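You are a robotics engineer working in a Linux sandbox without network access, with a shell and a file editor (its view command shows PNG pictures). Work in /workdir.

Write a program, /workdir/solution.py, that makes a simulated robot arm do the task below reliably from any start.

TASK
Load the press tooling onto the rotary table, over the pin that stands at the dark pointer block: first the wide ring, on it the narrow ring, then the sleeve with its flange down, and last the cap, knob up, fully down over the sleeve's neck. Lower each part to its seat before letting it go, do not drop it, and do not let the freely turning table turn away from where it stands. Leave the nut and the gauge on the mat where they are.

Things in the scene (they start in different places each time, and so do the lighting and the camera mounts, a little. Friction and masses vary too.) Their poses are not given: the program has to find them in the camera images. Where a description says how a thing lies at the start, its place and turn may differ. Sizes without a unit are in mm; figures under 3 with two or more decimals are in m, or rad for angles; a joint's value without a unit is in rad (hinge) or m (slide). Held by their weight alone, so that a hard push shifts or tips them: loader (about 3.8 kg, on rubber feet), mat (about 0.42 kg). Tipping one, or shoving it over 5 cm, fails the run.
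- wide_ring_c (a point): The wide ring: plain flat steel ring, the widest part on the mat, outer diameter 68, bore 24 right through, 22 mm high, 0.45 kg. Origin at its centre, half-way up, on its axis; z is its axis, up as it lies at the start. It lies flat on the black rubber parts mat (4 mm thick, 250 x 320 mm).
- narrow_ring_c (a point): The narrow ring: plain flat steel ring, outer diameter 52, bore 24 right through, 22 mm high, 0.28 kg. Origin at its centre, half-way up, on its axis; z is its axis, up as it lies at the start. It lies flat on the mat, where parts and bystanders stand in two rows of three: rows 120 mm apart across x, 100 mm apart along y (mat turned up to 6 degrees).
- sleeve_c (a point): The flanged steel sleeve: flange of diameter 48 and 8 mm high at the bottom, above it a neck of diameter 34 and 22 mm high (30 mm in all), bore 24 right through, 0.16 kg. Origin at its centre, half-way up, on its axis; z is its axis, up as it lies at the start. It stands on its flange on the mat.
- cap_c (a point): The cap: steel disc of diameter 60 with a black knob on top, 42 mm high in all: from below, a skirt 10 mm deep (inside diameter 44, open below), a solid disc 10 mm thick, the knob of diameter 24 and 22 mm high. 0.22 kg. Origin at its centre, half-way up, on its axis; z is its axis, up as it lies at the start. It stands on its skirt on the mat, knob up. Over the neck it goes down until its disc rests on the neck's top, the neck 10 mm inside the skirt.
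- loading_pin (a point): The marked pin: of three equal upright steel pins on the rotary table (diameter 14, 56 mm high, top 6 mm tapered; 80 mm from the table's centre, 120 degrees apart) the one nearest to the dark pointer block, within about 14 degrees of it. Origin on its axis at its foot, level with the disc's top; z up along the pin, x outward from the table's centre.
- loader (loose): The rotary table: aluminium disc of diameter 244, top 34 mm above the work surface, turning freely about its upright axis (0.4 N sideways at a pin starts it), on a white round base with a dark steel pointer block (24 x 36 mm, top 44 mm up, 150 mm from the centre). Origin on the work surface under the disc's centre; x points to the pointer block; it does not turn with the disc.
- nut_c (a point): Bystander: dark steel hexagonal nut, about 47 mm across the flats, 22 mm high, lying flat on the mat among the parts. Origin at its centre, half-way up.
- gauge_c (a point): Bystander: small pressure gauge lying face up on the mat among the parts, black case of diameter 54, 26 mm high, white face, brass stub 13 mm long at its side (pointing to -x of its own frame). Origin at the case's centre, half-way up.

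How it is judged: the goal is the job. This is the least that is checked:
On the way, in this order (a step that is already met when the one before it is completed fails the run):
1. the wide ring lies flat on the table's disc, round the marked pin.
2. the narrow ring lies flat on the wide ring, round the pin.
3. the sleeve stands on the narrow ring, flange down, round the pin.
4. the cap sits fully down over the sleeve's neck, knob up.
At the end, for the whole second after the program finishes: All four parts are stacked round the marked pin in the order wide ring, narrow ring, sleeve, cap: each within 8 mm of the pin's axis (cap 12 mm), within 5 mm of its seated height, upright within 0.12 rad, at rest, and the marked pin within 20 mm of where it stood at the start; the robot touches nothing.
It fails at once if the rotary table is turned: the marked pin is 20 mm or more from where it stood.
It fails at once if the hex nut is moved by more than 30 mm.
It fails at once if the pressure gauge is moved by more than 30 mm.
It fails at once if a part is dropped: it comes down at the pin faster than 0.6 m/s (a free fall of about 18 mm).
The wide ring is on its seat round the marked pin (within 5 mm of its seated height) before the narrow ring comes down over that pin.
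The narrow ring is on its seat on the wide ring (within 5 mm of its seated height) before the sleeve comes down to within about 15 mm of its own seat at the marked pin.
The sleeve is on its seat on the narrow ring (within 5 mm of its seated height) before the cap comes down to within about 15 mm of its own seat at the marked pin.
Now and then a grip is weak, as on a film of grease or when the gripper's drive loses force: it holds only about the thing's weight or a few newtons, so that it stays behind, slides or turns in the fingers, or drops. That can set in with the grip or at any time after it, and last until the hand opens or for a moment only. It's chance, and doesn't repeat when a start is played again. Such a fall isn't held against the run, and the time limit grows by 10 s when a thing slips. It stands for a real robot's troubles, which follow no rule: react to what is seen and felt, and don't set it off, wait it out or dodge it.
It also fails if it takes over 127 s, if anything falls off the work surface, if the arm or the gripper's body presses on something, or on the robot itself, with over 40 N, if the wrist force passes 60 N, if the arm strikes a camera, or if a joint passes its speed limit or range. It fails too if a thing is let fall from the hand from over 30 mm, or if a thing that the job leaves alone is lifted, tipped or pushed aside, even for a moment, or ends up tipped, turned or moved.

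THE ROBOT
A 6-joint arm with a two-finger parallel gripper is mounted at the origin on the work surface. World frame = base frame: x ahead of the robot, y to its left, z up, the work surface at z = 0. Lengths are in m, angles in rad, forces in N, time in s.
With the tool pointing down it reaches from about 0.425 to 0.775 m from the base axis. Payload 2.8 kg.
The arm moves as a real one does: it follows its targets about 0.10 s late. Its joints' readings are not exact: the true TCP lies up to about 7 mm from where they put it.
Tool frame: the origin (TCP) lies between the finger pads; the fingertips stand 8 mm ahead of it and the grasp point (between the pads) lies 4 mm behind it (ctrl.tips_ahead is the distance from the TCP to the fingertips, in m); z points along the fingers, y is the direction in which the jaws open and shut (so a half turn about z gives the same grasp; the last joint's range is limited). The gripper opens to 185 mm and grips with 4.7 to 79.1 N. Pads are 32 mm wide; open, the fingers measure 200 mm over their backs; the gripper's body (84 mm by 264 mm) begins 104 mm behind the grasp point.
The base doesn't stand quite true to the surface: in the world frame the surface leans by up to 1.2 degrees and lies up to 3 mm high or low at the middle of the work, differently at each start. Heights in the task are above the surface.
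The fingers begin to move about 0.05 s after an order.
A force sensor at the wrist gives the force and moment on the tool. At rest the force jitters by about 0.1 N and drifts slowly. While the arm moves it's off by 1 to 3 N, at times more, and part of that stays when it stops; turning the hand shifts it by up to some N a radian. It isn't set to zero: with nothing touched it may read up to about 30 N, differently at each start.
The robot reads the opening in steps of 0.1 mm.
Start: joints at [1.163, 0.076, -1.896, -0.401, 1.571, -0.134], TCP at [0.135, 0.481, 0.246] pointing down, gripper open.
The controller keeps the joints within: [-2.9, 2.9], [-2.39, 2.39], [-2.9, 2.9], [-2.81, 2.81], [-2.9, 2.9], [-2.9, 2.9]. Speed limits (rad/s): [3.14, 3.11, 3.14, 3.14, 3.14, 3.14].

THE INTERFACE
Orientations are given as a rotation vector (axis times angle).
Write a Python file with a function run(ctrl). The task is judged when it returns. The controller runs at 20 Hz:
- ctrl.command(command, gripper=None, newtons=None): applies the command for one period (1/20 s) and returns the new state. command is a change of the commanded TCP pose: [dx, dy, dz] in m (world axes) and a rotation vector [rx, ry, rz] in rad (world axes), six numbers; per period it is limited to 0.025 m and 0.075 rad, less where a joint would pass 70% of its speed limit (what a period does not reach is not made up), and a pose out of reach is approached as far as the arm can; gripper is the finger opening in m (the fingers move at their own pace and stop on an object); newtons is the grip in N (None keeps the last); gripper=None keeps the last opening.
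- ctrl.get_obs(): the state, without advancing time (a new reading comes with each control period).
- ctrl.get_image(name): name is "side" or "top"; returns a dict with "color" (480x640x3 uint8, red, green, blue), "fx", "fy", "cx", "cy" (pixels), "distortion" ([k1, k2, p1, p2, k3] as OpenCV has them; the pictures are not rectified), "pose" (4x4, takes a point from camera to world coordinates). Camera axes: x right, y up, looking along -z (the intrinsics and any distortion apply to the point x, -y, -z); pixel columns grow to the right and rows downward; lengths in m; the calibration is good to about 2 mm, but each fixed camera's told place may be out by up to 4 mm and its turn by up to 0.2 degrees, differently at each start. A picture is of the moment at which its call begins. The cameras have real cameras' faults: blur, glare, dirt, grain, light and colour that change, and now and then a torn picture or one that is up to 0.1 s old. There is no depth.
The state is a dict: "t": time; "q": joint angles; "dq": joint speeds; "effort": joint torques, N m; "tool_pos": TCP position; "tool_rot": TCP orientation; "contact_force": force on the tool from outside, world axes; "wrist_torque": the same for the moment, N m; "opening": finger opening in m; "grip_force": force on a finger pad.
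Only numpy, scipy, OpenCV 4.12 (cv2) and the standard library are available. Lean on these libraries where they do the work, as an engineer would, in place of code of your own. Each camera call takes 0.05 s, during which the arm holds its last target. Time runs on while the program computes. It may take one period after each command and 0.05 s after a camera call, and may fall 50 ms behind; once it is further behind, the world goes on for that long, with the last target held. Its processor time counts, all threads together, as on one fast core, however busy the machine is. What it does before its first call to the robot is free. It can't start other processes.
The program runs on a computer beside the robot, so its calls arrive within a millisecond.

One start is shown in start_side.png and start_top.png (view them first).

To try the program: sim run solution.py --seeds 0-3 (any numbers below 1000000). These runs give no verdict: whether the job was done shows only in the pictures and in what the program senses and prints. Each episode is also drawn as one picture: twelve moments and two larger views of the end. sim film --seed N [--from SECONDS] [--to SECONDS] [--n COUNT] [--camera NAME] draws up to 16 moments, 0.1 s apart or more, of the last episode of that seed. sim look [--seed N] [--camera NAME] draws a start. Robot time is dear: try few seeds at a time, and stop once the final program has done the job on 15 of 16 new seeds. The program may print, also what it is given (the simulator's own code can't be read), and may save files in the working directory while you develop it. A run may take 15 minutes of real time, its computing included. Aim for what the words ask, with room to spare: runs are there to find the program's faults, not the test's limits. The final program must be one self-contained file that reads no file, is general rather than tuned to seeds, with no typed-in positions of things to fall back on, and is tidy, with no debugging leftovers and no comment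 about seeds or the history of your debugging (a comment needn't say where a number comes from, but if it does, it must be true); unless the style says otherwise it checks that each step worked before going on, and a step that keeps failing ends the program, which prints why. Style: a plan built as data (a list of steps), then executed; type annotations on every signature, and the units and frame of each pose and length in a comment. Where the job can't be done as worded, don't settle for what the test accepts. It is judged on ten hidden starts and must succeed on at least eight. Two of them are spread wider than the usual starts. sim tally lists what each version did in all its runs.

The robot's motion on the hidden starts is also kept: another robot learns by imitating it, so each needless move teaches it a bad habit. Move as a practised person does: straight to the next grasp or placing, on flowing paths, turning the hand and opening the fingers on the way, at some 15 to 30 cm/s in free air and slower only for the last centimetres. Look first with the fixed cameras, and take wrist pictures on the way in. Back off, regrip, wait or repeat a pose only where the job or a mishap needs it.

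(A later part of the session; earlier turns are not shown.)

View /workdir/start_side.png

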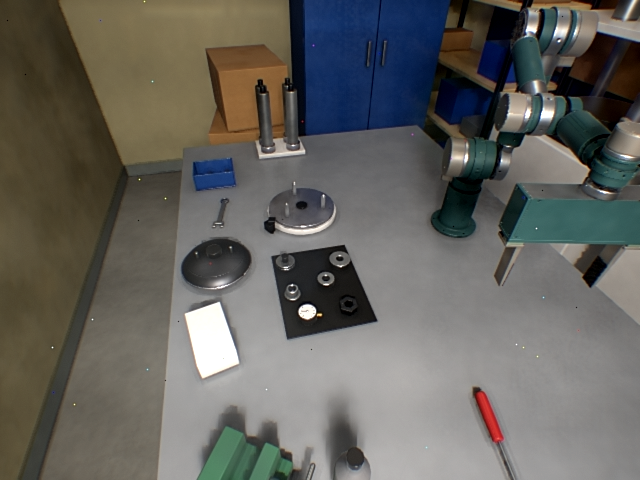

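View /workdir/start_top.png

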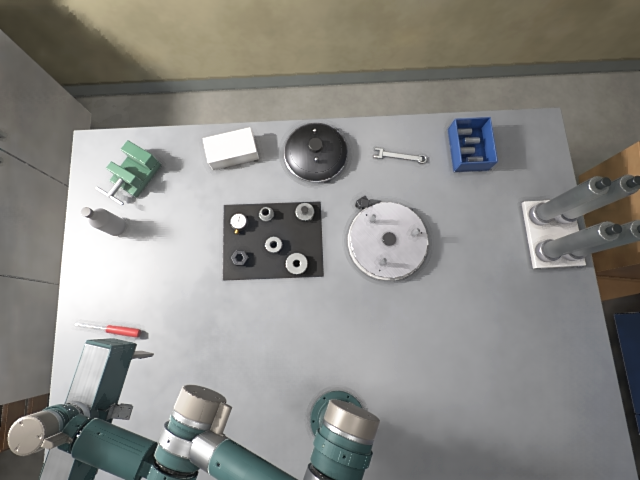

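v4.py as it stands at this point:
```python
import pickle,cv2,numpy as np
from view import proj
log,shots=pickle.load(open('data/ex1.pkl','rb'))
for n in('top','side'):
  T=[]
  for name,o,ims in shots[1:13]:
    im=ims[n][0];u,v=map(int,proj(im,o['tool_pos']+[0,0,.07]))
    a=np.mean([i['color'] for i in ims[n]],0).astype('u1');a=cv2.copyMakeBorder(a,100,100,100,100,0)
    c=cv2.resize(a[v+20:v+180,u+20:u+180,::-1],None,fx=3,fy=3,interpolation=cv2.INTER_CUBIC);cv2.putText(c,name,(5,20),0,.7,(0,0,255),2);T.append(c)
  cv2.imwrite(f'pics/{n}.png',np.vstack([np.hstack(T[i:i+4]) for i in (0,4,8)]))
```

```bash
cd /workdir; ls -la data/ex1.pkl; sed -i "s/^for n in('top','side'):/for n in(('top','side') if __name__=='__main__' else ()):/" view.py
cat > salv.py <<'E'
import pickle
u=pickle._Unpickler(open('data/ex1.pkl','rb'))
try:u.load()
except Exception as e: print(e)
ms=u.metastack
log=ms[0][0]; shots=[x for x in ms[1] if isinstance(x,tuple)]
print(len(log),[s[0] for s in shots])
pickle.dump((log,shots),open('data/ex1b.pkl','wb'))
import numpy as np
np.set_printoptions(precision=2,suppress=True,linewidth=200)
for o in log[::3]: print('%.2f'%o['t'],o['cmd']*1e3,(o['tool_pos']-o['cmd'])*1e3,o['contact_force'],o['wrist_torque'],round(o['opening']*1e3,1),round(o['grip_force'],1))
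E
python3 salv.py; sed -i 's/ex1.pkl/ex1b.pkl/; s/shots\[1:13\]/(shots[1:]+shots[:3])[:12]/' v4.py; python3 v4.py
```

View /workdir/pics/top.png

View /workdir/pics/side.png

```text
-rw-r--r-- 1 agent agent 67108864 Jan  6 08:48 data/ex1.pkl

724 ['start', 'way', 'pre', 'low', 'grip', 'lift', 'pin90', 'pin45', 'pin0', 'pin135', 'far135', 'far90']
0.05 [134.99 480.95 245.7 ] [ 0. -0.  0.] [  3.69 -12.33   1.36] [-0.28 -0.07  0.02] 184.6 0.0
0.20 [134.99 480.95 245.7 ] [-0.  0.  0.] [  3.71 -12.5    1.42] [-0.26 -0.07  0.03] 184.6 0.0
0.65 [135.29 480.73 245.66] [-0.3   0.22  0.04] [  3.69 -12.42   1.37] [-0.25 -0.07  0.03] 184.6 0.0
0.80 [139.75 477.46 245.01] [-3.8   3.22  1.64] [  3.18 -11.85   1.39] [-0.21 -0.04  0.03] 164.2 0.0
0.95 [149.41 470.38 243.61] [-6.71  5.47  2.29] [  3.04 -12.07   1.82] [-0.23 -0.04  0.02] 136.3 0.0
1.10 [163.94 459.72 241.5 ] [-9.03  7.06  2.22] [  3.53 -12.     1.33] [-0.25 -0.04  0.02] 108.2 0.0
1.25 [182.85 445.86 238.76] [-11.34   8.83   2.61] [  3.2  -11.99   1.19] [-0.24 -0.05  0.04] 100.4 0.0
1.40 [205.49 429.26 235.48] [-13.46  10.41   2.99] [  3.29 -12.14   0.87] [-0.25 -0.03  0.02] 100.0 0.0
1.55 [231.1  410.48 231.76] [-15.16  11.63   3.26] [  3.41 -12.73   2.05] [-0.24 -0.03  0.04] 100.0 0.0
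1.70 [258.8  390.18 227.74] [-16.33  12.45   3.46] [  3.8  -12.32   1.43] [-0.25 -0.05  0.04] 100.0 0.0
1.85 [287.64 369.03 223.56] [-16.94  12.81   4.02] [  2.52 -12.67   1.18] [-0.25 -0.04  0.04] 100.0 0.0
2.00 [316.66 347.76 219.35] [-16.74  12.95   6.21] [  4.55 -12.09   1.46] [-0.26 -0.05  0.05] 100.0 0.0
2.15 [344.84 327.1  215.26] [-16.32  12.28   5.97] [  3.83 -11.91   0.36] [-0.27 -0.08  0.05] 100.0 0.0
2.30 [371.25 307.74 211.43] [-17.33   9.86   2.9 ] [  3.33 -12.18   0.69] [-0.3  -0.06  0.06] 100.0 0.0
2.45 [394.97 290.34 207.98] [-16.14   8.41   2.12] [  4.06 -11.65   1.68] [-0.27 -0.08  0.06] 100.0 0.0
2.60 [415.2  275.51 205.05] [-13.98   6.89   1.92] [  3.36 -12.34   1.52] [-0.27 -0.09  0.07] 100.0 0.0
2.75 [431.26 263.74 202.72] [-11.48   5.02   1.53] [  4.12 -12.12   1.52] [-0.26 -0.08  0.06] 100.0 0.0
2.90 [442.59 255.43 201.08] [-8.16  3.18  1.32] [  3.07 -12.03   1.01] [-0.26 -0.08  0.06] 100.0 0.0
3.05 [448.81 250.88 200.17] [-3.84  1.92  1.17] [  3.77 -11.9    1.11] [-0.28 -0.11  0.06] 100.0 0.0
3.20 [450. 250. 200.] [-0.57  0.31  0.65] [  3.63 -12.     1.37] [-0.28 -0.08  0.05] 100.0 0.0
3.35 [450. 250. 200.] [-0.08  0.32  0.75] [  3.24 -11.7    1.42] [-0.26 -0.05  0.07] 100.0 0.0
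3.80 [450.13 249.62 199.87] [0.02 0.83 0.85] [  3.07 -11.97   1.03] [-0.25 -0.04  0.07] 100.0 0.0
3.95 [452.01 243.9  197.87] [-0.08  5.18  3.48] [  2.73 -11.51   1.52] [-0.21  0.01  0.08] 100.0 0.0
4.10 [456.09 231.56 193.56] [-0.01  9.38  6.32] [  2.92 -11.27   1.8 ] [-0.2  -0.04  0.07] 100.0 0.0
4.25 [462.17 213.15 187.13] [-2.61 11.96  5.66] [  3.04 -11.44   1.02] [-0.22 -0.01  0.07] 100.0 0.0
4.40 [469.99 189.47 178.86] [-3.97 14.56  6.16] [  3.25 -11.91   1.52] [-0.23 -0.03  0.08] 100.0 0.0
4.55 [479.2  161.54 169.11] [-4.79 16.86  7.01] [  3.24 -11.3    1.56] [-0.23 -0.04  0.06] 100.0 0.0
4.70 [489.42 130.6  158.31] [-5.4  18.48  7.6 ] [  3.09 -11.75   2.09] [-0.23 -0.03  0.06] 100.0 0.0
4.85 [500.19  98.   146.92] [-5.8  19.27  7.85] [  2.7  -11.54   0.81] [-0.24 -0.05  0.06] 100.0 0.0
5.00 [511.03  65.15 135.45] [-5.94 19.2   7.78] [  3.37 -11.33   2.29] [-0.23 -0.03  0.07] 100.0 0.0
5.15 [521.48  33.5  124.4 ] [-7.16 18.3   6.27] [  3.8  -12.39   1.22] [-0.26 -0.08  0.06] 100.0 0.0
5.30 [531.08   4.43 114.24] [-9.3  16.86  3.5 ] [  2.63 -12.57   0.75] [-0.26 -0.03  0.07] 100.0 0.0
5.45 [539.41 -20.8  105.44] [-8.38 14.51  2.81] [  3.57 -11.53   1.17] [-0.29 -0.07  0.07] 100.0 0.0
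5.60 [546.1  -41.07  98.36] [-6.29 11.51  2.54] [  3.3  -12.16   0.52] [-0.29 -0.06  0.09] 100.0 0.0
5.75 [550.86 -55.5   93.32] [-3.45  8.14  2.59] [  2.98 -11.95   1.62] [-0.29 -0.05  0.06] 100.0 0.0
5.90 [553.49 -63.47  90.54] [-1.61  4.44  1.72] [  3.24 -12.16   1.64] [-0.28 -0.06  0.06] 100.0 0.0
6.05 [554. -65.  90.] [-0.14  0.92  0.71] [  3.22 -12.07   1.26] [-0.3  -0.04  0.06] 100.0 0.0
6.20 [554. -65.  90.] [0.1  0.58 0.72] [  3.06 -11.49   1.46] [-0.24 -0.05  0.05] 100.0 0.0
6.65 [554.   -65.    89.82] [0.11 0.58 0.92] [  3.14 -11.41   1.58] [-0.23 -0.04  0.06] 100.0 0.0
6.80 [554.   -65.    87.08] [0.88 0.39 3.57] [  2.87 -11.87   1.73] [-0.25 -0.05  0.07] 100.0 0.0
6.95 [554.   -65.    81.32] [ 2.85 -0.08  6.72] [  2.84 -11.91   1.82] [-0.25 -0.03  0.06] 100.0 0.0
7.10 [554.   -65.    73.04] [2.37 0.04 7.5 ] [  2.99 -11.65   2.09] [-0.25 -0.04  0.07] 100.0 0.0
7.25 [554.   -65.    63.02] [0.95 0.37 7.14] [  3.07 -11.87   1.66] [-0.23 -0.05  0.07] 100.0 0.0
7.40 [554.   -65.    52.18] [0.5  0.48 7.15] [  3.07 -11.46   1.19] [-0.23 -0.05  0.06] 100.0 0.0
7.55 [554.  -65.   41.5] [0.25 0.54 6.76] [  3.04 -11.86   1.6 ] [-0.23 -0.05  0.07] 100.0 0.0
7.70 [554.   -65.    31.96] [0.14 0.56 5.91] [  3.08 -11.41   1.57] [-0.24 -0.05  0.07] 100.0 0.0
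7.85 [554.   -65.    24.45] [0.08 0.59 4.65] [  3.45 -11.54   1.09] [-0.24 -0.05  0.06] 100.0 0.0
8.00 [554.   -65.    19.65] [0.07 0.59 3.05] [  3.09 -11.91   1.46] [-0.24 -0.06  0.08] 100.0 0.0
8.15 [554. -65.  18.] [0.08 0.58 1.25] [  2.85 -11.75   1.04] [-0.25 -0.05  0.07] 100.0 0.0
8.30 [554. -65.  18.] [0.23 0.55 0.79] [  3.02 -12.16   1.22] [-0.25 -0.04  0.09] 100.0 0.0
8.45 [554. -65.  18.] [0.25 0.54 0.81] [  3.11 -12.13   1.32] [-0.26 -0.05  0.08] 100.0 0.0
8.90 [554. -65.  18.] [0.25 0.54 0.81] [  3.01 -12.13   1.28] [-0.26 -0.05  0.07] 88.3 0.0
9.05 [554. -65.  18.] [0.16 0.33 0.77] [  3.65 -11.17   1.82] [-0.09 -0.11  0.08] 67.6 40.0
9.20 [554. -65.  18.] [0.16 0.32 0.77] [  3.54 -11.12   1.63] [-0.09 -0.06  0.08] 67.6 40.0
9.35 [554. -65.  18.] [0.15 0.33 0.76] [  3.53 -11.16   1.64] [-0.1  -0.07  0.07] 67.6 40.0
9.50 [554. -65.  18.] [0.16 0.33 0.77] [  3.44 -11.25   1.58] [-0.09 -0.08  0.07] 67.6 40.0
9.65 [554. -65.  18.] [0.16 0.33 0.77] [  3.46 -11.22   1.64] [-0.09 -0.07  0.06] 67.6 40.0
9.80 [554. -65.  18.] [0.16 0.33 0.77] [  3.52 -11.24   1.61] [-0.09 -0.09  0.09] 67.6 40.0
10.25 [554.   -65.    30.22] [ -0.91   0.57 -11.03] [  3.66 -11.37  -3.79] [-0.24 -0.13  0.07] 67.6 40.0
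10.40 [554.   -65.    61.54] [ -5.66   1.71 -26.14] [  2.18 -12.26  -3.76] [-0.19 -0.    0.08] 67.6 40.0
10.55 [554.  -65.   98.3] [ -4.36   1.39 -26.79] [  3.07 -12.14  -1.12] [-0.23 -0.08  0.06] 67.6 40.0
10.70 [554.   -65.   124.45] [ -2.51   0.96 -16.97] [  2.23 -11.34  -0.87] [-0.24 -0.07  0.08] 67.6 40.0
10.85 [554. -65. 130.] [-1.28  0.66 -2.85] [  3.07 -11.56   0.01] [-0.23 -0.06  0.05] 67.6 40.0
11.00 [554. -65. 130.] [-1.76  0.77 -1.62] [  3.33 -11.25  -2.72] [-0.22 -0.05  0.08] 67.6 40.0
11.45 [553.93 -64.61 129.99] [-0.13  0.   -0.17] [  3.57 -12.03  -2.27] [-0.24 -0.06  0.06] 67.6 40.0
11.60 [552.9  -58.85 129.92] [ 1.16 -5.43  0.8 ] [  3.33 -13.04  -2.24] [-0.35 -0.05  0.08] 67.6 40.0
11.75 [550.68 -46.38 129.75] [ 2.96 -9.75  2.28] [  3.2  -12.83  -1.98] [-0.3  -0.06  0.07] 67.6 40.0
11.90 [547.35 -27.67 129.5 ] [  2.55 -11.89   1.32] [  2.93 -11.4   -1.99] [-0.28 -0.05  0.06] 67.6 40.0
12.05 [543.02  -3.39 129.18] [  2.9  -14.16   1.14] [  2.71 -11.75  -2.08] [-0.29 -0.04  0.07] 67.6 40.0
12.20 [537.87  25.54 128.8 ] [  3.26 -16.46   1.13] [  3.53 -11.95  -2.19] [-0.27 -0.06  0.07] 67.6 40.0
12.35 [532.07  58.07 128.36] [  3.58 -18.45   1.18] [  3.26 -12.24  -2.1 ] [-0.26 -0.03  0.07] 67.6 40.0
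12.50 [525.85  93.   127.9 ] [  3.73 -19.75   1.21] [  2.4  -11.9   -2.15] [-0.24 -0.06  0.08] 67.6 40.0
12.65 [519.43 129.03 127.42] [  3.67 -20.29   1.54] [  3.34 -11.    -2.17] [-0.23 -0.09  0.08] 67.6 40.0
12.80 [513.05 164.83 126.94] [  1.52 -20.31   1.67] [  2.82 -12.28  -2.2 ] [-0.25  0.01  0.07] 67.6 40.0
12.95 [506.94 199.1  126.49] [  2.02 -19.21   2.52] [  2.74 -11.32  -1.79] [-0.22 -0.06  0.06] 67.6 40.0
13.10 [501.33 230.56 126.07] [  1.88 -17.4    2.71] [  3.34 -11.65  -1.74] [-0.21 -0.03  0.07] 67.6 40.0
13.25 [496.44 258.05 125.7 ] [  1.33 -14.94   2.63] [  3.11 -10.94  -2.26] [-0.2  -0.02  0.08] 67.6 40.0
13.40 [492.42 280.56 125.4 ] [  0.76 -11.89   2.49] [  2.48 -11.9   -2.3 ] [-0.18 -0.02  0.07] 67.6 40.0
13.55 [489.45 297.26 125.18] [ 1.07 -8.46  1.83] [  3.15 -11.72  -2.68] [-0.18 -0.04  0.06] 67.6 40.0
13.70 [487.62 307.53 125.05] [ 0.84 -4.78  1.12] [  3.08 -11.52  -2.57] [-0.17 -0.04  0.07] 67.6 40.0
13.85 [487. 311. 125.] [ 0.34 -0.9   0.86] [  3.16 -11.15  -2.29] [-0.15 -0.03  0.07] 67.6 40.0
14.00 [487. 311. 125.] [0.17 0.36 0.8 ] [  3.21 -11.86  -2.4 ] [-0.26 -0.07  0.08] 67.6 40.0
14.15 [487. 311. 125.] [0.12 0.34 0.76] [  3.2  -11.88  -2.44] [-0.26 -0.06  0.05] 67.6 40.0
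14.60 [487. 311. 125.] [0.11 0.33 0.76] [  2.75 -11.89  -2.98] [-0.27 -0.03  0.08] 67.6 40.0
14.75 [487. 311. 125.] [0.4  0.47 1.04] [  3.03 -11.79  -2.31] [-0.25 -0.06  0.05] 67.6 40.0
14.90 [487. 311. 125.] [0.41 0.44 1.04] [  3.51 -11.81  -1.84] [-0.25 -0.06  0.05] 67.6 40.0
15.05 [487. 311. 125.] [0.45 0.35 1.04] [  3.78 -12.25  -1.66] [-0.24 -0.07  0.03] 67.6 40.0
15.20 [487. 311. 125.] [0.46 0.35 1.04] [  4.08 -12.84  -2.18] [-0.27 -0.05  0.02] 67.6 40.0
15.35 [487. 311. 125.] [0.5  0.27 1.04] [  3.59 -13.47  -1.95] [-0.29 -0.08 -0.01] 67.6 40.0
15.50 [487. 311. 125.] [0.53 0.2  1.03] [  3.87 -13.08  -2.21] [-0.28 -0.1  -0.05] 67.6 40.0
15.65 [487. 311. 125.] [0.55 0.15 1.04] [  3.76 -14.21  -2.16] [-0.29 -0.08 -0.05] 67.6 40.0
15.80 [487. 311. 125.] [0.57 0.12 1.04] [  4.04 -13.68  -2.39] [-0.27 -0.07 -0.07] 67.6 40.0
15.95 [487. 311. 125.] [0.57 0.11 1.04] [  3.92 -13.94  -2.01] [-0.29 -0.09 -0.06] 67.6 40.0
16.10 [487. 311. 125.] [0.39 0.4  1.04] [  3.88 -14.07  -2.03] [-0.29 -0.1  -0.08] 67.6 40.0
16.55 [487. 311. 125.] [0.26 0.49 0.81] [  4.08 -13.76  -2.35] [-0.29 -0.08 -0.08] 67.6 40.0
16.70 [487. 311. 125.] [0.46 0.59 0.92] [  4.35 -13.9   -2.4 ] [-0.29 -0.09 -0.06] 67.6 40.0
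16.85 [487. 311. 125.] [0.54 0.63 0.99] [  4.27 -14.39  -2.2 ] [-0.29 -0.08 -0.08] 67.6 40.0
17.00 [487. 311. 125.] [0.55 0.63 0.99] [  3.94 -14.77  -2.28] [-0.3  -0.08 -0.08] 67.6 40.0
17.15 [487. 311. 125.] [0.55 0.63 0.99] [  3.76 -15.08  -1.7 ] [-0.32 -0.1  -0.12] 67.6 40.0
17.30 [487. 311. 125.] [0.54 0.63 0.99] [  3.94 -15.02  -1.61] [-0.31 -0.07 -0.12] 67.6 40.0
17.45 [487. 311. 125.] [0.55 0.63 0.99] [  3.56 -15.84  -2.59] [-0.33 -0.08 -0.16] 67.6 40.0
17.60 [487. 311. 125.] [0.6  0.52 0.99] [  3.28 -16.07  -2.22] [-0.36 -0.08 -0.17] 67.6 40.0
17.75 [487. 311. 125.] [0.6  0.51 0.99] [  3.53 -15.67  -2.17] [-0.34 -0.08 -0.19] 67.6 40.0
17.90 [487. 311. 125.] [0.59 0.53 1.  ] [  3.38 -16.03  -2.16] [-0.38 -0.11 -0.2 ] 67.6 40.0
18.05 [487. 311. 125.] [0.47 0.68 0.99] [  3.12 -16.22  -1.76] [-0.35 -0.08 -0.2 ] 67.6 40.0
18.20 [487. 311. 125.] [0.46 0.7  0.99] [  2.95 -16.29  -1.89] [-0.35 -0.08 -0.2 ] 67.6 40.0
18.65 [487. 311. 125.] [0.46 0.67 0.99] [  2.94 -16.24  -1.97] [-0.36 -0.09 -0.22] 67.6 40.0
18.80 [487. 311. 125.] [0.48 0.67 0.99] [  3.38 -16.02  -2.06] [-0.34 -0.09 -0.19] 67.6 40.0
18.95 [487. 311. 125.] [0.29 0.59 0.81] [  2.89 -16.44  -2.07] [-0.36 -0.08 -0.2 ] 67.6 40.0
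19.10 [487. 311. 125.] [0.05 0.47 0.58] [  4.01 -16.34  -2.38] [-0.35 -0.1  -0.19] 67.6 40.0
19.25 [487. 311. 125.] [0.06 0.47 0.58] [  3.4  -15.97  -1.83] [-0.35 -0.1  -0.19] 67.6 40.0
19.40 [487. 311. 125.] [0.05 0.48 0.58] [  3.41 -16.12  -2.45] [-0.34 -0.09 -0.17] 67.6 40.0
19.55 [487. 311. 125.] [0.05 0.47 0.57] [  3.58 -15.48  -2.3 ] [-0.34 -0.09 -0.16] 67.6 40.0
19.70 [487. 311. 125.] [0.06 0.47 0.58] [  4.21 -15.43  -2.31] [-0.34 -0.12 -0.17] 67.6 40.0
19.85 [487. 311. 125.] [0.05 0.48 0.58] [  4.45 -14.8   -2.1 ] [-0.31 -0.11 -0.15] 67.6 40.0
20.00 [487. 311. 125.] [0.05 0.47 0.58] [  3.79 -14.68  -2.06] [-0.29 -0.09 -0.1 ] 67.6 40.0
20.15 [487. 311. 125.] [0.06 0.47 0.58] [  4.   -13.67  -1.74] [-0.3  -0.09 -0.1 ] 67.6 40.0
20.30 [487. 311. 125.] [0.06 0.48 0.58] [  3.75 -13.89  -1.75] [-0.28 -0.08 -0.08] 67.6 40.0
20.45 [487. 311. 125.] [0.05 0.47 0.58] [  3.99 -13.8   -2.23] [-0.28 -0.09 -0.05] 67.6 40.0
20.60 [487. 311. 125.] [0.05 0.47 0.58] [  4.31 -13.55  -2.01] [-0.27 -0.07 -0.03] 67.6 40.0
20.75 [487. 311. 125.] [0.05 0.47 0.58] [  4.06 -12.69  -2.01] [-0.26 -0.07 -0.01] 67.6 40.0
20.90 [487. 311. 125.] [0.06 0.47 0.58] [  3.56 -11.88  -2.02] [-0.25 -0.07  0.01] 67.6 40.0
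21.05 [487. 311. 125.] [0.06 0.47 0.58] [  3.64 -12.73  -2.2 ] [-0.27 -0.06  0.05] 67.6 40.0
21.20 [487. 311. 125.] [0.05 0.47 0.57] [  3.71 -12.42  -2.06] [-0.24 -0.05  0.07] 67.6 40.0
21.35 [487. 311. 125.] [0.05 0.47 0.58] [  3.07 -11.18  -2.43] [-0.24 -0.03  0.08] 67.6 40.0
21.50 [487. 311. 125.] [0.05 0.47 0.58] [  2.51 -11.23  -1.81] [-0.23 -0.03  0.1 ] 67.6 40.0
21.65 [487. 311. 125.] [0.05 0.47 0.58] [  2.54 -11.01  -2.47] [-0.22 -0.02  0.11] 67.6 40.0
21.80 [487. 311. 125.] [0.05 0.47 0.58] [  2.26 -11.4   -2.23] [-0.23 -0.03  0.11] 67.6 40.0
21.95 [487. 311. 125.] [0.05 0.47 0.58] [  1.64 -10.86  -2.46] [-0.23 -0.02  0.12] 67.6 40.0
22.10 [487. 311. 125.] [0.06 0.47 0.59] [  1.78 -10.86  -2.2 ] [-0.22 -0.    0.13] 67.6 40.0
22.25 [487. 311. 125.] [0.05 0.48 0.58] [  1.8  -10.96  -1.94] [-0.22 -0.    0.14] 67.6 40.0
22.40 [487. 311. 125.] [0.05 0.48 0.58] [  1.74 -10.8   -2.03] [-0.22  0.01  0.14] 67.6 40.0
22.55 [487. 311. 125.] [0.05 0.48 0.58] [  0.99 -10.65  -2.02] [-0.22  0.04  0.13] 67.6 40.0
22.70 [487. 311. 125.] [-0.58  0.53  0.15] [  1.42 -10.52  -2.48] [-0.23  0.01  0.15] 67.6 40.0
22.85 [487. 311. 125.] [-0.97  0.58 -0.1 ] [  1.1  -10.63  -2.25] [-0.24 -0.01  0.15] 67.6 40.0
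23.00 [487. 311. 125.] [-1.17  0.62 -0.22] [  0.79 -10.96  -1.95] [-0.23  0.02  0.14] 67.6 40.0
23.15 [487. 311. 125.] [-1.08  0.74 -0.1 ] [  0.93 -10.58  -2.12] [-0.22  0.01  0.13] 67.6 40.0
23.60 [487.17 310.06 125.  ] [0.02 1.24 0.64] [  0.66 -10.56  -2.6 ] [-0.23  0.04  0.15] 67.6 40.0
23.75 [488.09 305.13 125.  ] [0.38 4.18 0.65] [  1.12 -10.24  -2.1 ] [-0.19  0.03  0.15] 67.6 40.0
23.90 [489.77 296.05 125.  ] [-0.24  6.42  0.35] [  0.65 -10.32  -2.91] [-0.22  0.05  0.14] 67.6 40.0
24.05 [492.19 282.94 125.  ] [-1.21  8.48  0.45] [  1.02 -10.25  -2.27] [-0.19  0.04  0.14] 67.6 40.0
24.20 [495.33 265.98 125.  ] [-1.62 10.59  0.74] [  1.08 -10.31  -1.68] [-0.18  0.02  0.14] 67.6 40.0
24.35 [499.13 245.41 125.  ] [-2.04 12.6   0.79] [  1.08 -10.59  -1.71] [-0.19  0.03  0.14] 67.6 40.0
24.50 [503.55 221.52 125.  ] [-2.39 14.46  0.82] [ 0.88 -9.98 -2.  ] [-0.2   0.03  0.14] 67.6 40.0
24.65 [508.52 194.63 125.  ] [-2.73 16.17  0.82] [  0.57 -10.45  -1.96] [-0.2   0.02  0.13] 67.6 40.0
24.80 [513.98 165.12 125.  ] [-3.05 17.7   0.84] [  0.68 -10.3   -1.86] [-0.2   0.03  0.15] 67.6 40.0
24.95 [519.85 133.4  125.  ] [-3.34 19.    0.84] [  1.06 -10.62  -1.63] [-0.2   0.02  0.13] 67.6 40.0
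25.10 [526.04  99.9  125.  ] [-3.61 20.04  0.84] [  1.06 -10.58  -2.91] [-0.2   0.01  0.14] 67.6 40.0
25.25 [532.48  65.1  125.  ] [-3.91 20.79  0.84] [  1.01 -10.26  -1.56] [-0.21 -0.02  0.14] 67.6 40.0
25.40 [539.07  29.47 125.  ] [-5.69 21.31  1.03] [  0.9  -10.97  -2.07] [-0.22  0.07  0.14] 67.6 40.0
25.55 [545.72  -6.49 125.  ] [-5.03 21.55  2.44] [  1.2  -11.29  -2.2 ] [-0.23  0.01  0.14] 67.6 40.0
25.70 [552.34 -42.29 125.  ] [-5.1  21.49  2.38] [  1.13 -10.82  -1.9 ] [-0.23  0.03  0.12] 67.6 40.0
25.85 [558.84 -77.43 125.  ] [-5.06 21.12  2.36] [  0.74 -10.63  -2.45] [-0.23  0.02  0.14] 67.6 40.0
26.00 [ 565.12 -111.41  125.  ] [-4.96 20.45  2.36] [  1.24 -10.73  -2.85] [-0.24  0.03  0.13] 67.6 40.0
26.15 [ 571.11 -143.77  125.  ] [-4.79 19.49  2.35] [  1.16 -11.11  -1.95] [-0.23  0.03  0.14] 67.6 40.0
26.30 [ 576.71 -174.07  125.  ] [-4.56 18.24  2.36] [  0.42 -10.85  -2.27] [-0.24  0.01  0.13] 67.6 40.0
26.45 [ 581.85 -201.87  125.  ] [-4.27 16.71  2.37] [  0.83 -10.77  -2.5 ] [-0.23  0.04  0.14] 67.6 40.0
26.60 [ 586.46 -226.8   125.  ] [-3.93 14.95  2.37] [  1.02 -11.03  -1.28] [-0.26  0.03  0.15] 67.6 40.0
26.75 [ 590.48 -248.51  125.  ] [-3.55 12.97  2.37] [  0.99 -11.07  -2.04] [-0.25  0.02  0.15] 67.6 40.0
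26.90 [ 593.84 -266.7   125.  ] [-3.12 10.8   2.39] [  1.1  -11.15  -1.55] [-0.25  0.02  0.15] 67.6 40.0
27.05 [ 596.51 -281.12  125.  ] [-2.17  8.53  1.98] [  1.35 -11.23  -2.29] [-0.26  0.03  0.14] 67.6 40.0
27.20 [ 598.44 -291.56  125.  ] [-0.53  7.13  1.25] [  1.03 -11.74  -2.35] [-0.29  0.03  0.15] 67.6 40.0
27.35 [ 599.61 -297.88  125.  ] [1.63 7.23 0.88] [  1.36 -10.67  -2.37] [-0.24 -0.04  0.14] 67.6 40.0
27.50 [ 600. -300.  125.] [2.92 6.04 0.82] [  0.95 -10.49  -2.4 ] [-0.21 -0.02  0.14] 67.6 40.0
27.65 [ 600. -300.  125.] [3.03 5.21 0.79] [  0.84 -10.76  -2.2 ] [-0.2  -0.    0.14] 67.6 40.0
27.80 [ 600. -300.  125.] [2.97 5.21 0.76] [  1.04 -10.82  -2.21] [-0.21  0.    0.14] 67.6 40.0
28.25 [ 600. -300.  125.] [2.93 5.2  0.73] [  0.99 -10.79  -2.11] [-0.19  0.01  0.13] 67.6 40.0
28.40 [ 600. -300.  125.] [3.08 4.85 1.06] [  0.77 -10.66  -2.08] [-0.21  0.01  0.15] 67.6 40.0
28.55 [ 600. -300.  125.] [3.08 4.58 1.19] [  0.8  -10.5   -2.17] [-0.2   0.01  0.14] 67.6 40.0
28.70 [ 600. -300.  125.] [2.95 4.58 1.14] [  1.45 -11.01  -2.92] [-0.19 -0.    0.13] 67.6 40.0
28.85 [ 600. -300.  125.] [2.92 4.49 1.2 ] [  1.86 -10.59  -2.31] [-0.19 -0.03  0.12] 67.6 40.0
29.00 [ 600. -300.  125.] [2.88 4.4  1.25] [  1.94 -11.41  -2.63] [-0.21 -0.03  0.11] 67.6 40.0
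29.15 [ 600. -300.  125.] [2.82 4.3  1.28] [  2.53 -11.31  -2.49] [-0.2  -0.04  0.1 ] 67.6 40.0
29.30 [ 600. -300.  125.] [2.78 4.22 1.3 ] [  2.92 -11.28  -1.95] [-0.2  -0.06  0.09] 67.6 40.0
29.45 [ 600. -300.  125.] [2.74 4.16 1.31] [  3.29 -11.09  -2.11] [-0.22 -0.05  0.07] 67.6 40.0
29.60 [ 600. -300.  125.] [2.69 4.19 0.98] [  2.81 -11.7   -2.06] [-0.21 -0.05  0.07] 67.6 40.0
29.75 [ 600. -300.  125.] [2.7  4.25 0.84] [  2.79 -11.79  -2.22] [-0.23 -0.05  0.07] 67.6 40.0
30.20 [ 600. -300.  125.] [2.94 4.66 0.84] [  2.78 -11.51  -2.06] [-0.21 -0.05  0.07] 67.6 40.0
30.35 [ 600. -300.  125.] [2.97 4.69 0.84] [  2.93 -11.83  -2.33] [-0.22 -0.05  0.05] 67.6 40.0
30.50 [ 600. -300.  125.] [3.01 4.75 0.85] [  3.37 -11.75  -1.95] [-0.2  -0.06  0.06] 67.6 40.0
30.65 [ 600. -300.  125.] [3.05 4.81 0.85] [  3.71 -11.57  -2.16] [-0.21 -0.08  0.05] 67.6 40.0
30.80 [ 600. -300.  125.] [3.11 4.91 0.85] [  3.77 -12.64  -2.16] [-0.23 -0.08  0.02] 67.6 40.0
30.95 [ 600. -300.  125.] [3.18 5.02 0.85] [  3.81 -12.99  -2.42] [-0.24 -0.07 -0.  ] 67.6 40.0
31.10 [ 600. -300.  125.] [3.24 5.11 0.86] [  4.22 -13.4   -2.83] [-0.25 -0.09 -0.01] 67.6 40.0
31.25 [ 600. -300.  125.] [3.29 5.21 0.84] [  3.75 -13.61  -2.24] [-0.26 -0.09 -0.05] 67.6 40.0
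31.40 [ 600. -300.  125.] [3.34 5.28 0.84] [  3.92 -13.62  -1.75] [-0.25 -0.11 -0.06] 67.6 40.0
31.55 [ 600. -300.  125.] [3.37 5.33 0.85] [  4.03 -13.76  -2.33] [-0.27 -0.09 -0.07] 67.6 40.0
31.70 [ 600. -300.  125.] [3.38 5.35 0.85] [  4.01 -13.95  -1.79] [-0.27 -0.11 -0.07] 67.6 40.0
31.85 [ 600. -300.  125.] [3.21 4.99 0.85] [  3.94 -13.81  -2.11] [-0.27 -0.11 -0.09] 67.6 40.0
32.30 [ 600. -300.  125.] [3.12 4.81 0.85] [  3.91 -13.76  -2.  ] [-0.27 -0.1  -0.06] 67.6 40.0
32.45 [ 600. -300.  125.] [3.12 4.81 0.84] [  4.15 -13.65  -2.22] [-0.26 -0.1  -0.07] 67.6 40.0
32.60 [ 600. -300.  125.] [3.12 4.81 0.85] [  3.95 -14.3   -2.27] [-0.27 -0.1  -0.1 ] 67.6 40.0
32.75 [ 600. -300.  125.] [3.19 4.92 0.85] [  4.27 -14.45  -2.18] [-0.27 -0.11 -0.1 ] 67.6 40.0
32.90 [ 600. -300.  125.] [3.23 4.98 0.85] [  3.62 -14.61  -2.29] [-0.3  -0.1  -0.11] 67.6 40.0
33.05 [ 600. -300.  125.] [3.27 5.05 0.84] [  2.94 -15.24  -2.07] [-0.32 -0.09 -0.14] 67.6 40.0
33.20 [ 600. -300.  125.] [2.93 5.34 0.39] [  3.79 -15.65  -2.28] [-0.31 -0.1  -0.17] 67.6 40.0
33.35 [ 600. -300.  125.] [2.85 5.16 0.33] [  3.37 -16.18  -2.05] [-0.35 -0.11 -0.18] 67.6 40.0
33.50 [ 600. -300.  125.] [2.77 5.02 0.27] [  3.38 -16.31  -2.21] [-0.35 -0.08 -0.21] 67.6 40.0
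33.65 [ 600. -300.  125.] [2.83 4.96 0.27] [  2.8  -16.08  -2.22] [-0.35 -0.09 -0.21] 67.6 40.0
33.80 [ 600. -300.  125.] [2.77 5.   0.09] [  2.85 -16.6   -2.05] [-0.39 -0.07 -0.19] 67.6 40.0
33.95 [ 600. -300.  125.] [ 2.81  5.12 -0.01] [  3.1  -16.44  -2.11] [-0.36 -0.08 -0.19] 67.6 40.0
34.40 [ 599.7  -298.45  125.03] [3.03 3.63 0.28] [  3.12 -16.26  -2.08] [-0.35 -0.1  -0.2 ] 67.6 40.0
34.55 [ 598.8  -293.85  125.13] [ 2.58 -0.06  0.61] [  2.79 -17.    -2.07] [-0.44 -0.06 -0.2 ] 67.6 40.0
34.70 [ 597.32 -286.31  125.29] [ 2.83 -1.84  0.65] [  3.68 -16.23  -2.24] [-0.38 -0.09 -0.18] 67.6 40.0
34.85 [ 595.31 -276.04  125.51] [ 3.65 -2.36  0.68] [  3.63 -16.31  -2.27] [-0.35 -0.1  -0.17] 67.6 40.0
35.00 [ 592.82 -263.3   125.78] [ 4.08 -3.61  0.7 ] [  3.77 -15.67  -1.9 ] [-0.35 -0.1  -0.18] 67.6 40.0
35.15 [ 589.91 -248.44  126.1 ] [ 4.38 -4.8   0.71] [  3.83 -16.04  -1.97] [-0.34 -0.11 -0.17] 67.6 40.0
35.30 [ 586.66 -231.84  126.45] [ 4.63 -5.75  0.73] [  3.21 -15.59  -1.72] [-0.33 -0.1  -0.14] 67.6 40.0
35.45 [ 583.15 -213.93  126.83] [ 4.83 -6.42  0.75] [  4.12 -15.11  -2.44] [-0.32 -0.11 -0.13] 67.6 40.0
35.60 [ 579.49 -195.2   127.23] [ 4.97 -6.79  0.77] [  4.21 -14.19  -2.28] [-0.3  -0.1  -0.09] 67.6 40.0
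35.75 [ 575.75 -176.14  127.64] [ 5.05 -6.84  0.79] [  3.6  -14.05  -2.92] [-0.29 -0.08 -0.08] 67.6 40.0
35.90 [ 572.06 -157.24  128.04] [ 5.06 -6.59  0.81] [  3.55 -13.68  -2.11] [-0.26 -0.09 -0.06] 67.6 40.0
36.05 [ 568.49 -139.01  128.43] [ 5.01 -6.04  0.85] [  3.56 -13.23  -3.04] [-0.24 -0.08 -0.02] 67.6 40.0
36.20 [ 565.14 -121.92  128.79] [ 4.9  -5.19  0.87] [  3.36 -13.57  -1.78] [-0.25 -0.08 -0.01] 67.6 40.0
36.35 [ 562.11 -106.43  129.12] [ 4.72 -4.1   0.9 ] [  3.56 -12.31  -3.04] [-0.24 -0.07  0.01] 67.6 40.0
36.50 [559.47 -92.95 129.41] [ 4.48 -2.76  0.93] [  3.44 -12.13  -2.17] [-0.22 -0.05  0.03] 67.6 40.0
36.65 [557.29 -81.82 129.64] [ 4.2  -1.23  0.96] [  2.89 -12.14  -2.5 ] [-0.21 -0.05  0.04] 67.6 40.0
36.80 [555.63 -73.35 129.82] [3.89 0.45 1.  ] [  2.72 -11.68  -2.27] [-0.2  -0.05  0.06] 67.6 40.0
36.95 [554.54 -67.75 129.94] [3.53 1.99 0.95] [  3.27 -11.25  -2.02] [-0.18 -0.05  0.06] 67.6 40.0
37.10 [554.03 -65.17 130.  ] [3.19 3.82 0.84] [  3.41 -11.52  -2.13] [-0.19 -0.04  0.07] 67.6 40.0
37.25 [554.   -65.   129.16] [3.02 5.   1.65] [  3.3  -11.79  -2.37] [-0.21 -0.04  0.07] 67.6 40.0
37.40 [554.  -65.  124.8] [3.81 4.76 6.28] [  3.22 -11.53  -1.19] [-0.2  -0.04  0.07] 67.6 40.0
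37.55 [554.   -65.   117.02] [3.77 4.74 8.03] [  3.18 -11.76  -2.15] [-0.22 -0.04  0.08] 67.6 40.0
37.70 [554.   -65.   106.33] [3.15 4.87 7.92] [  2.98 -11.65  -2.05] [-0.22 -0.03  0.06] 67.6 40.0
37.85 [554.   -65.    93.48] [3.01 4.9  8.51] [  2.9  -11.87  -2.07] [-0.24 -0.04  0.07] 67.6 40.0
38.00 [554.   -65.    79.34] [2.92 4.91 8.97] [  3.07 -11.62  -1.81] [-0.22 -0.04  0.06] 67.6 40.0
38.15 [554.   -65.    64.86] [2.84 4.93 8.99] [  3.11 -11.29  -1.7 ] [-0.23 -0.06  0.08] 67.6 40.0
38.30 [554.   -65.    51.04] [2.73 4.96 8.4 ] [  3.12 -11.4   -1.59] [-0.23 -0.04  0.05] 67.6 40.0
38.45 [554.   -65.    38.83] [2.68 4.97 7.29] [  3.29 -11.83  -2.19] [-0.23 -0.04  0.07] 67.6 40.0
38.60 [554.   -65.    29.04] [2.75 4.95 5.87] [  3.66 -11.62  -2.28] [-0.22 -0.06  0.06] 67.6 40.0
38.75 [554.   -65.    22.35] [2.78 4.94 4.07] [  3.58 -11.77  -2.11] [-0.21 -0.05  0.06] 67.6 40.0
38.90 [554.   -65.    19.21] [2.81 4.94 2.05] [  3.23 -11.5   -2.57] [-0.22 -0.05  0.06] 67.6 40.0
39.05 [554. -65.  19.] [3.13 4.86 0.97] [  3.6  -11.78   1.52] [-0.25 -0.09  0.09] 71.7 0.0
39.20 [554. -65.  19.] [3.33 4.81 1.12] [  3.33 -11.73   1.31] [-0.25 -0.07  0.07] 95.5 0.0
39.35 [554. -65.  19.] [3.33 4.9  1.12] [  3.26 -11.61   1.29] [-0.24 -0.05  0.06] 99.8 0.0
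39.50 [554. -65.  19.] [3.36 5.12 1.13] [  3.34 -11.69   1.37] [-0.24 -0.07  0.07] 100.0 0.0
39.65 [554. -65.  19.] [3.36 5.15 1.12] [  3.24 -11.71   1.41] [-0.23 -0.06  0.07] 100.0 0.0
39.80 [554.  -65.   24.5] [ 3.28  5.16 -4.39] [  3.97 -12.01   1.66] [-0.26 -0.16  0.07] 100.0 0.0
39.95 [554.   -65.    50.42] [ -1.48   6.27 -21.85] [  2.65 -11.48   0.34] [-0.22 -0.03  0.07] 100.0 0.0
40.10 [554.   -65.    86.85] [ -1.53   6.28 -26.86] [  3.1  -11.94   0.93] [-0.26 -0.07  0.06] 100.0 0.0
40.25 [554.   -65.   117.89] [  0.3    5.87 -20.16] [  3.12 -11.35   2.58] [-0.24 -0.07  0.07] 100.0 0.0
40.40 [554. -65. 130.] [ 1.71  5.54 -6.03] [  3.01 -12.74   2.58] [-0.25 -0.07  0.08] 100.0 0.0
```

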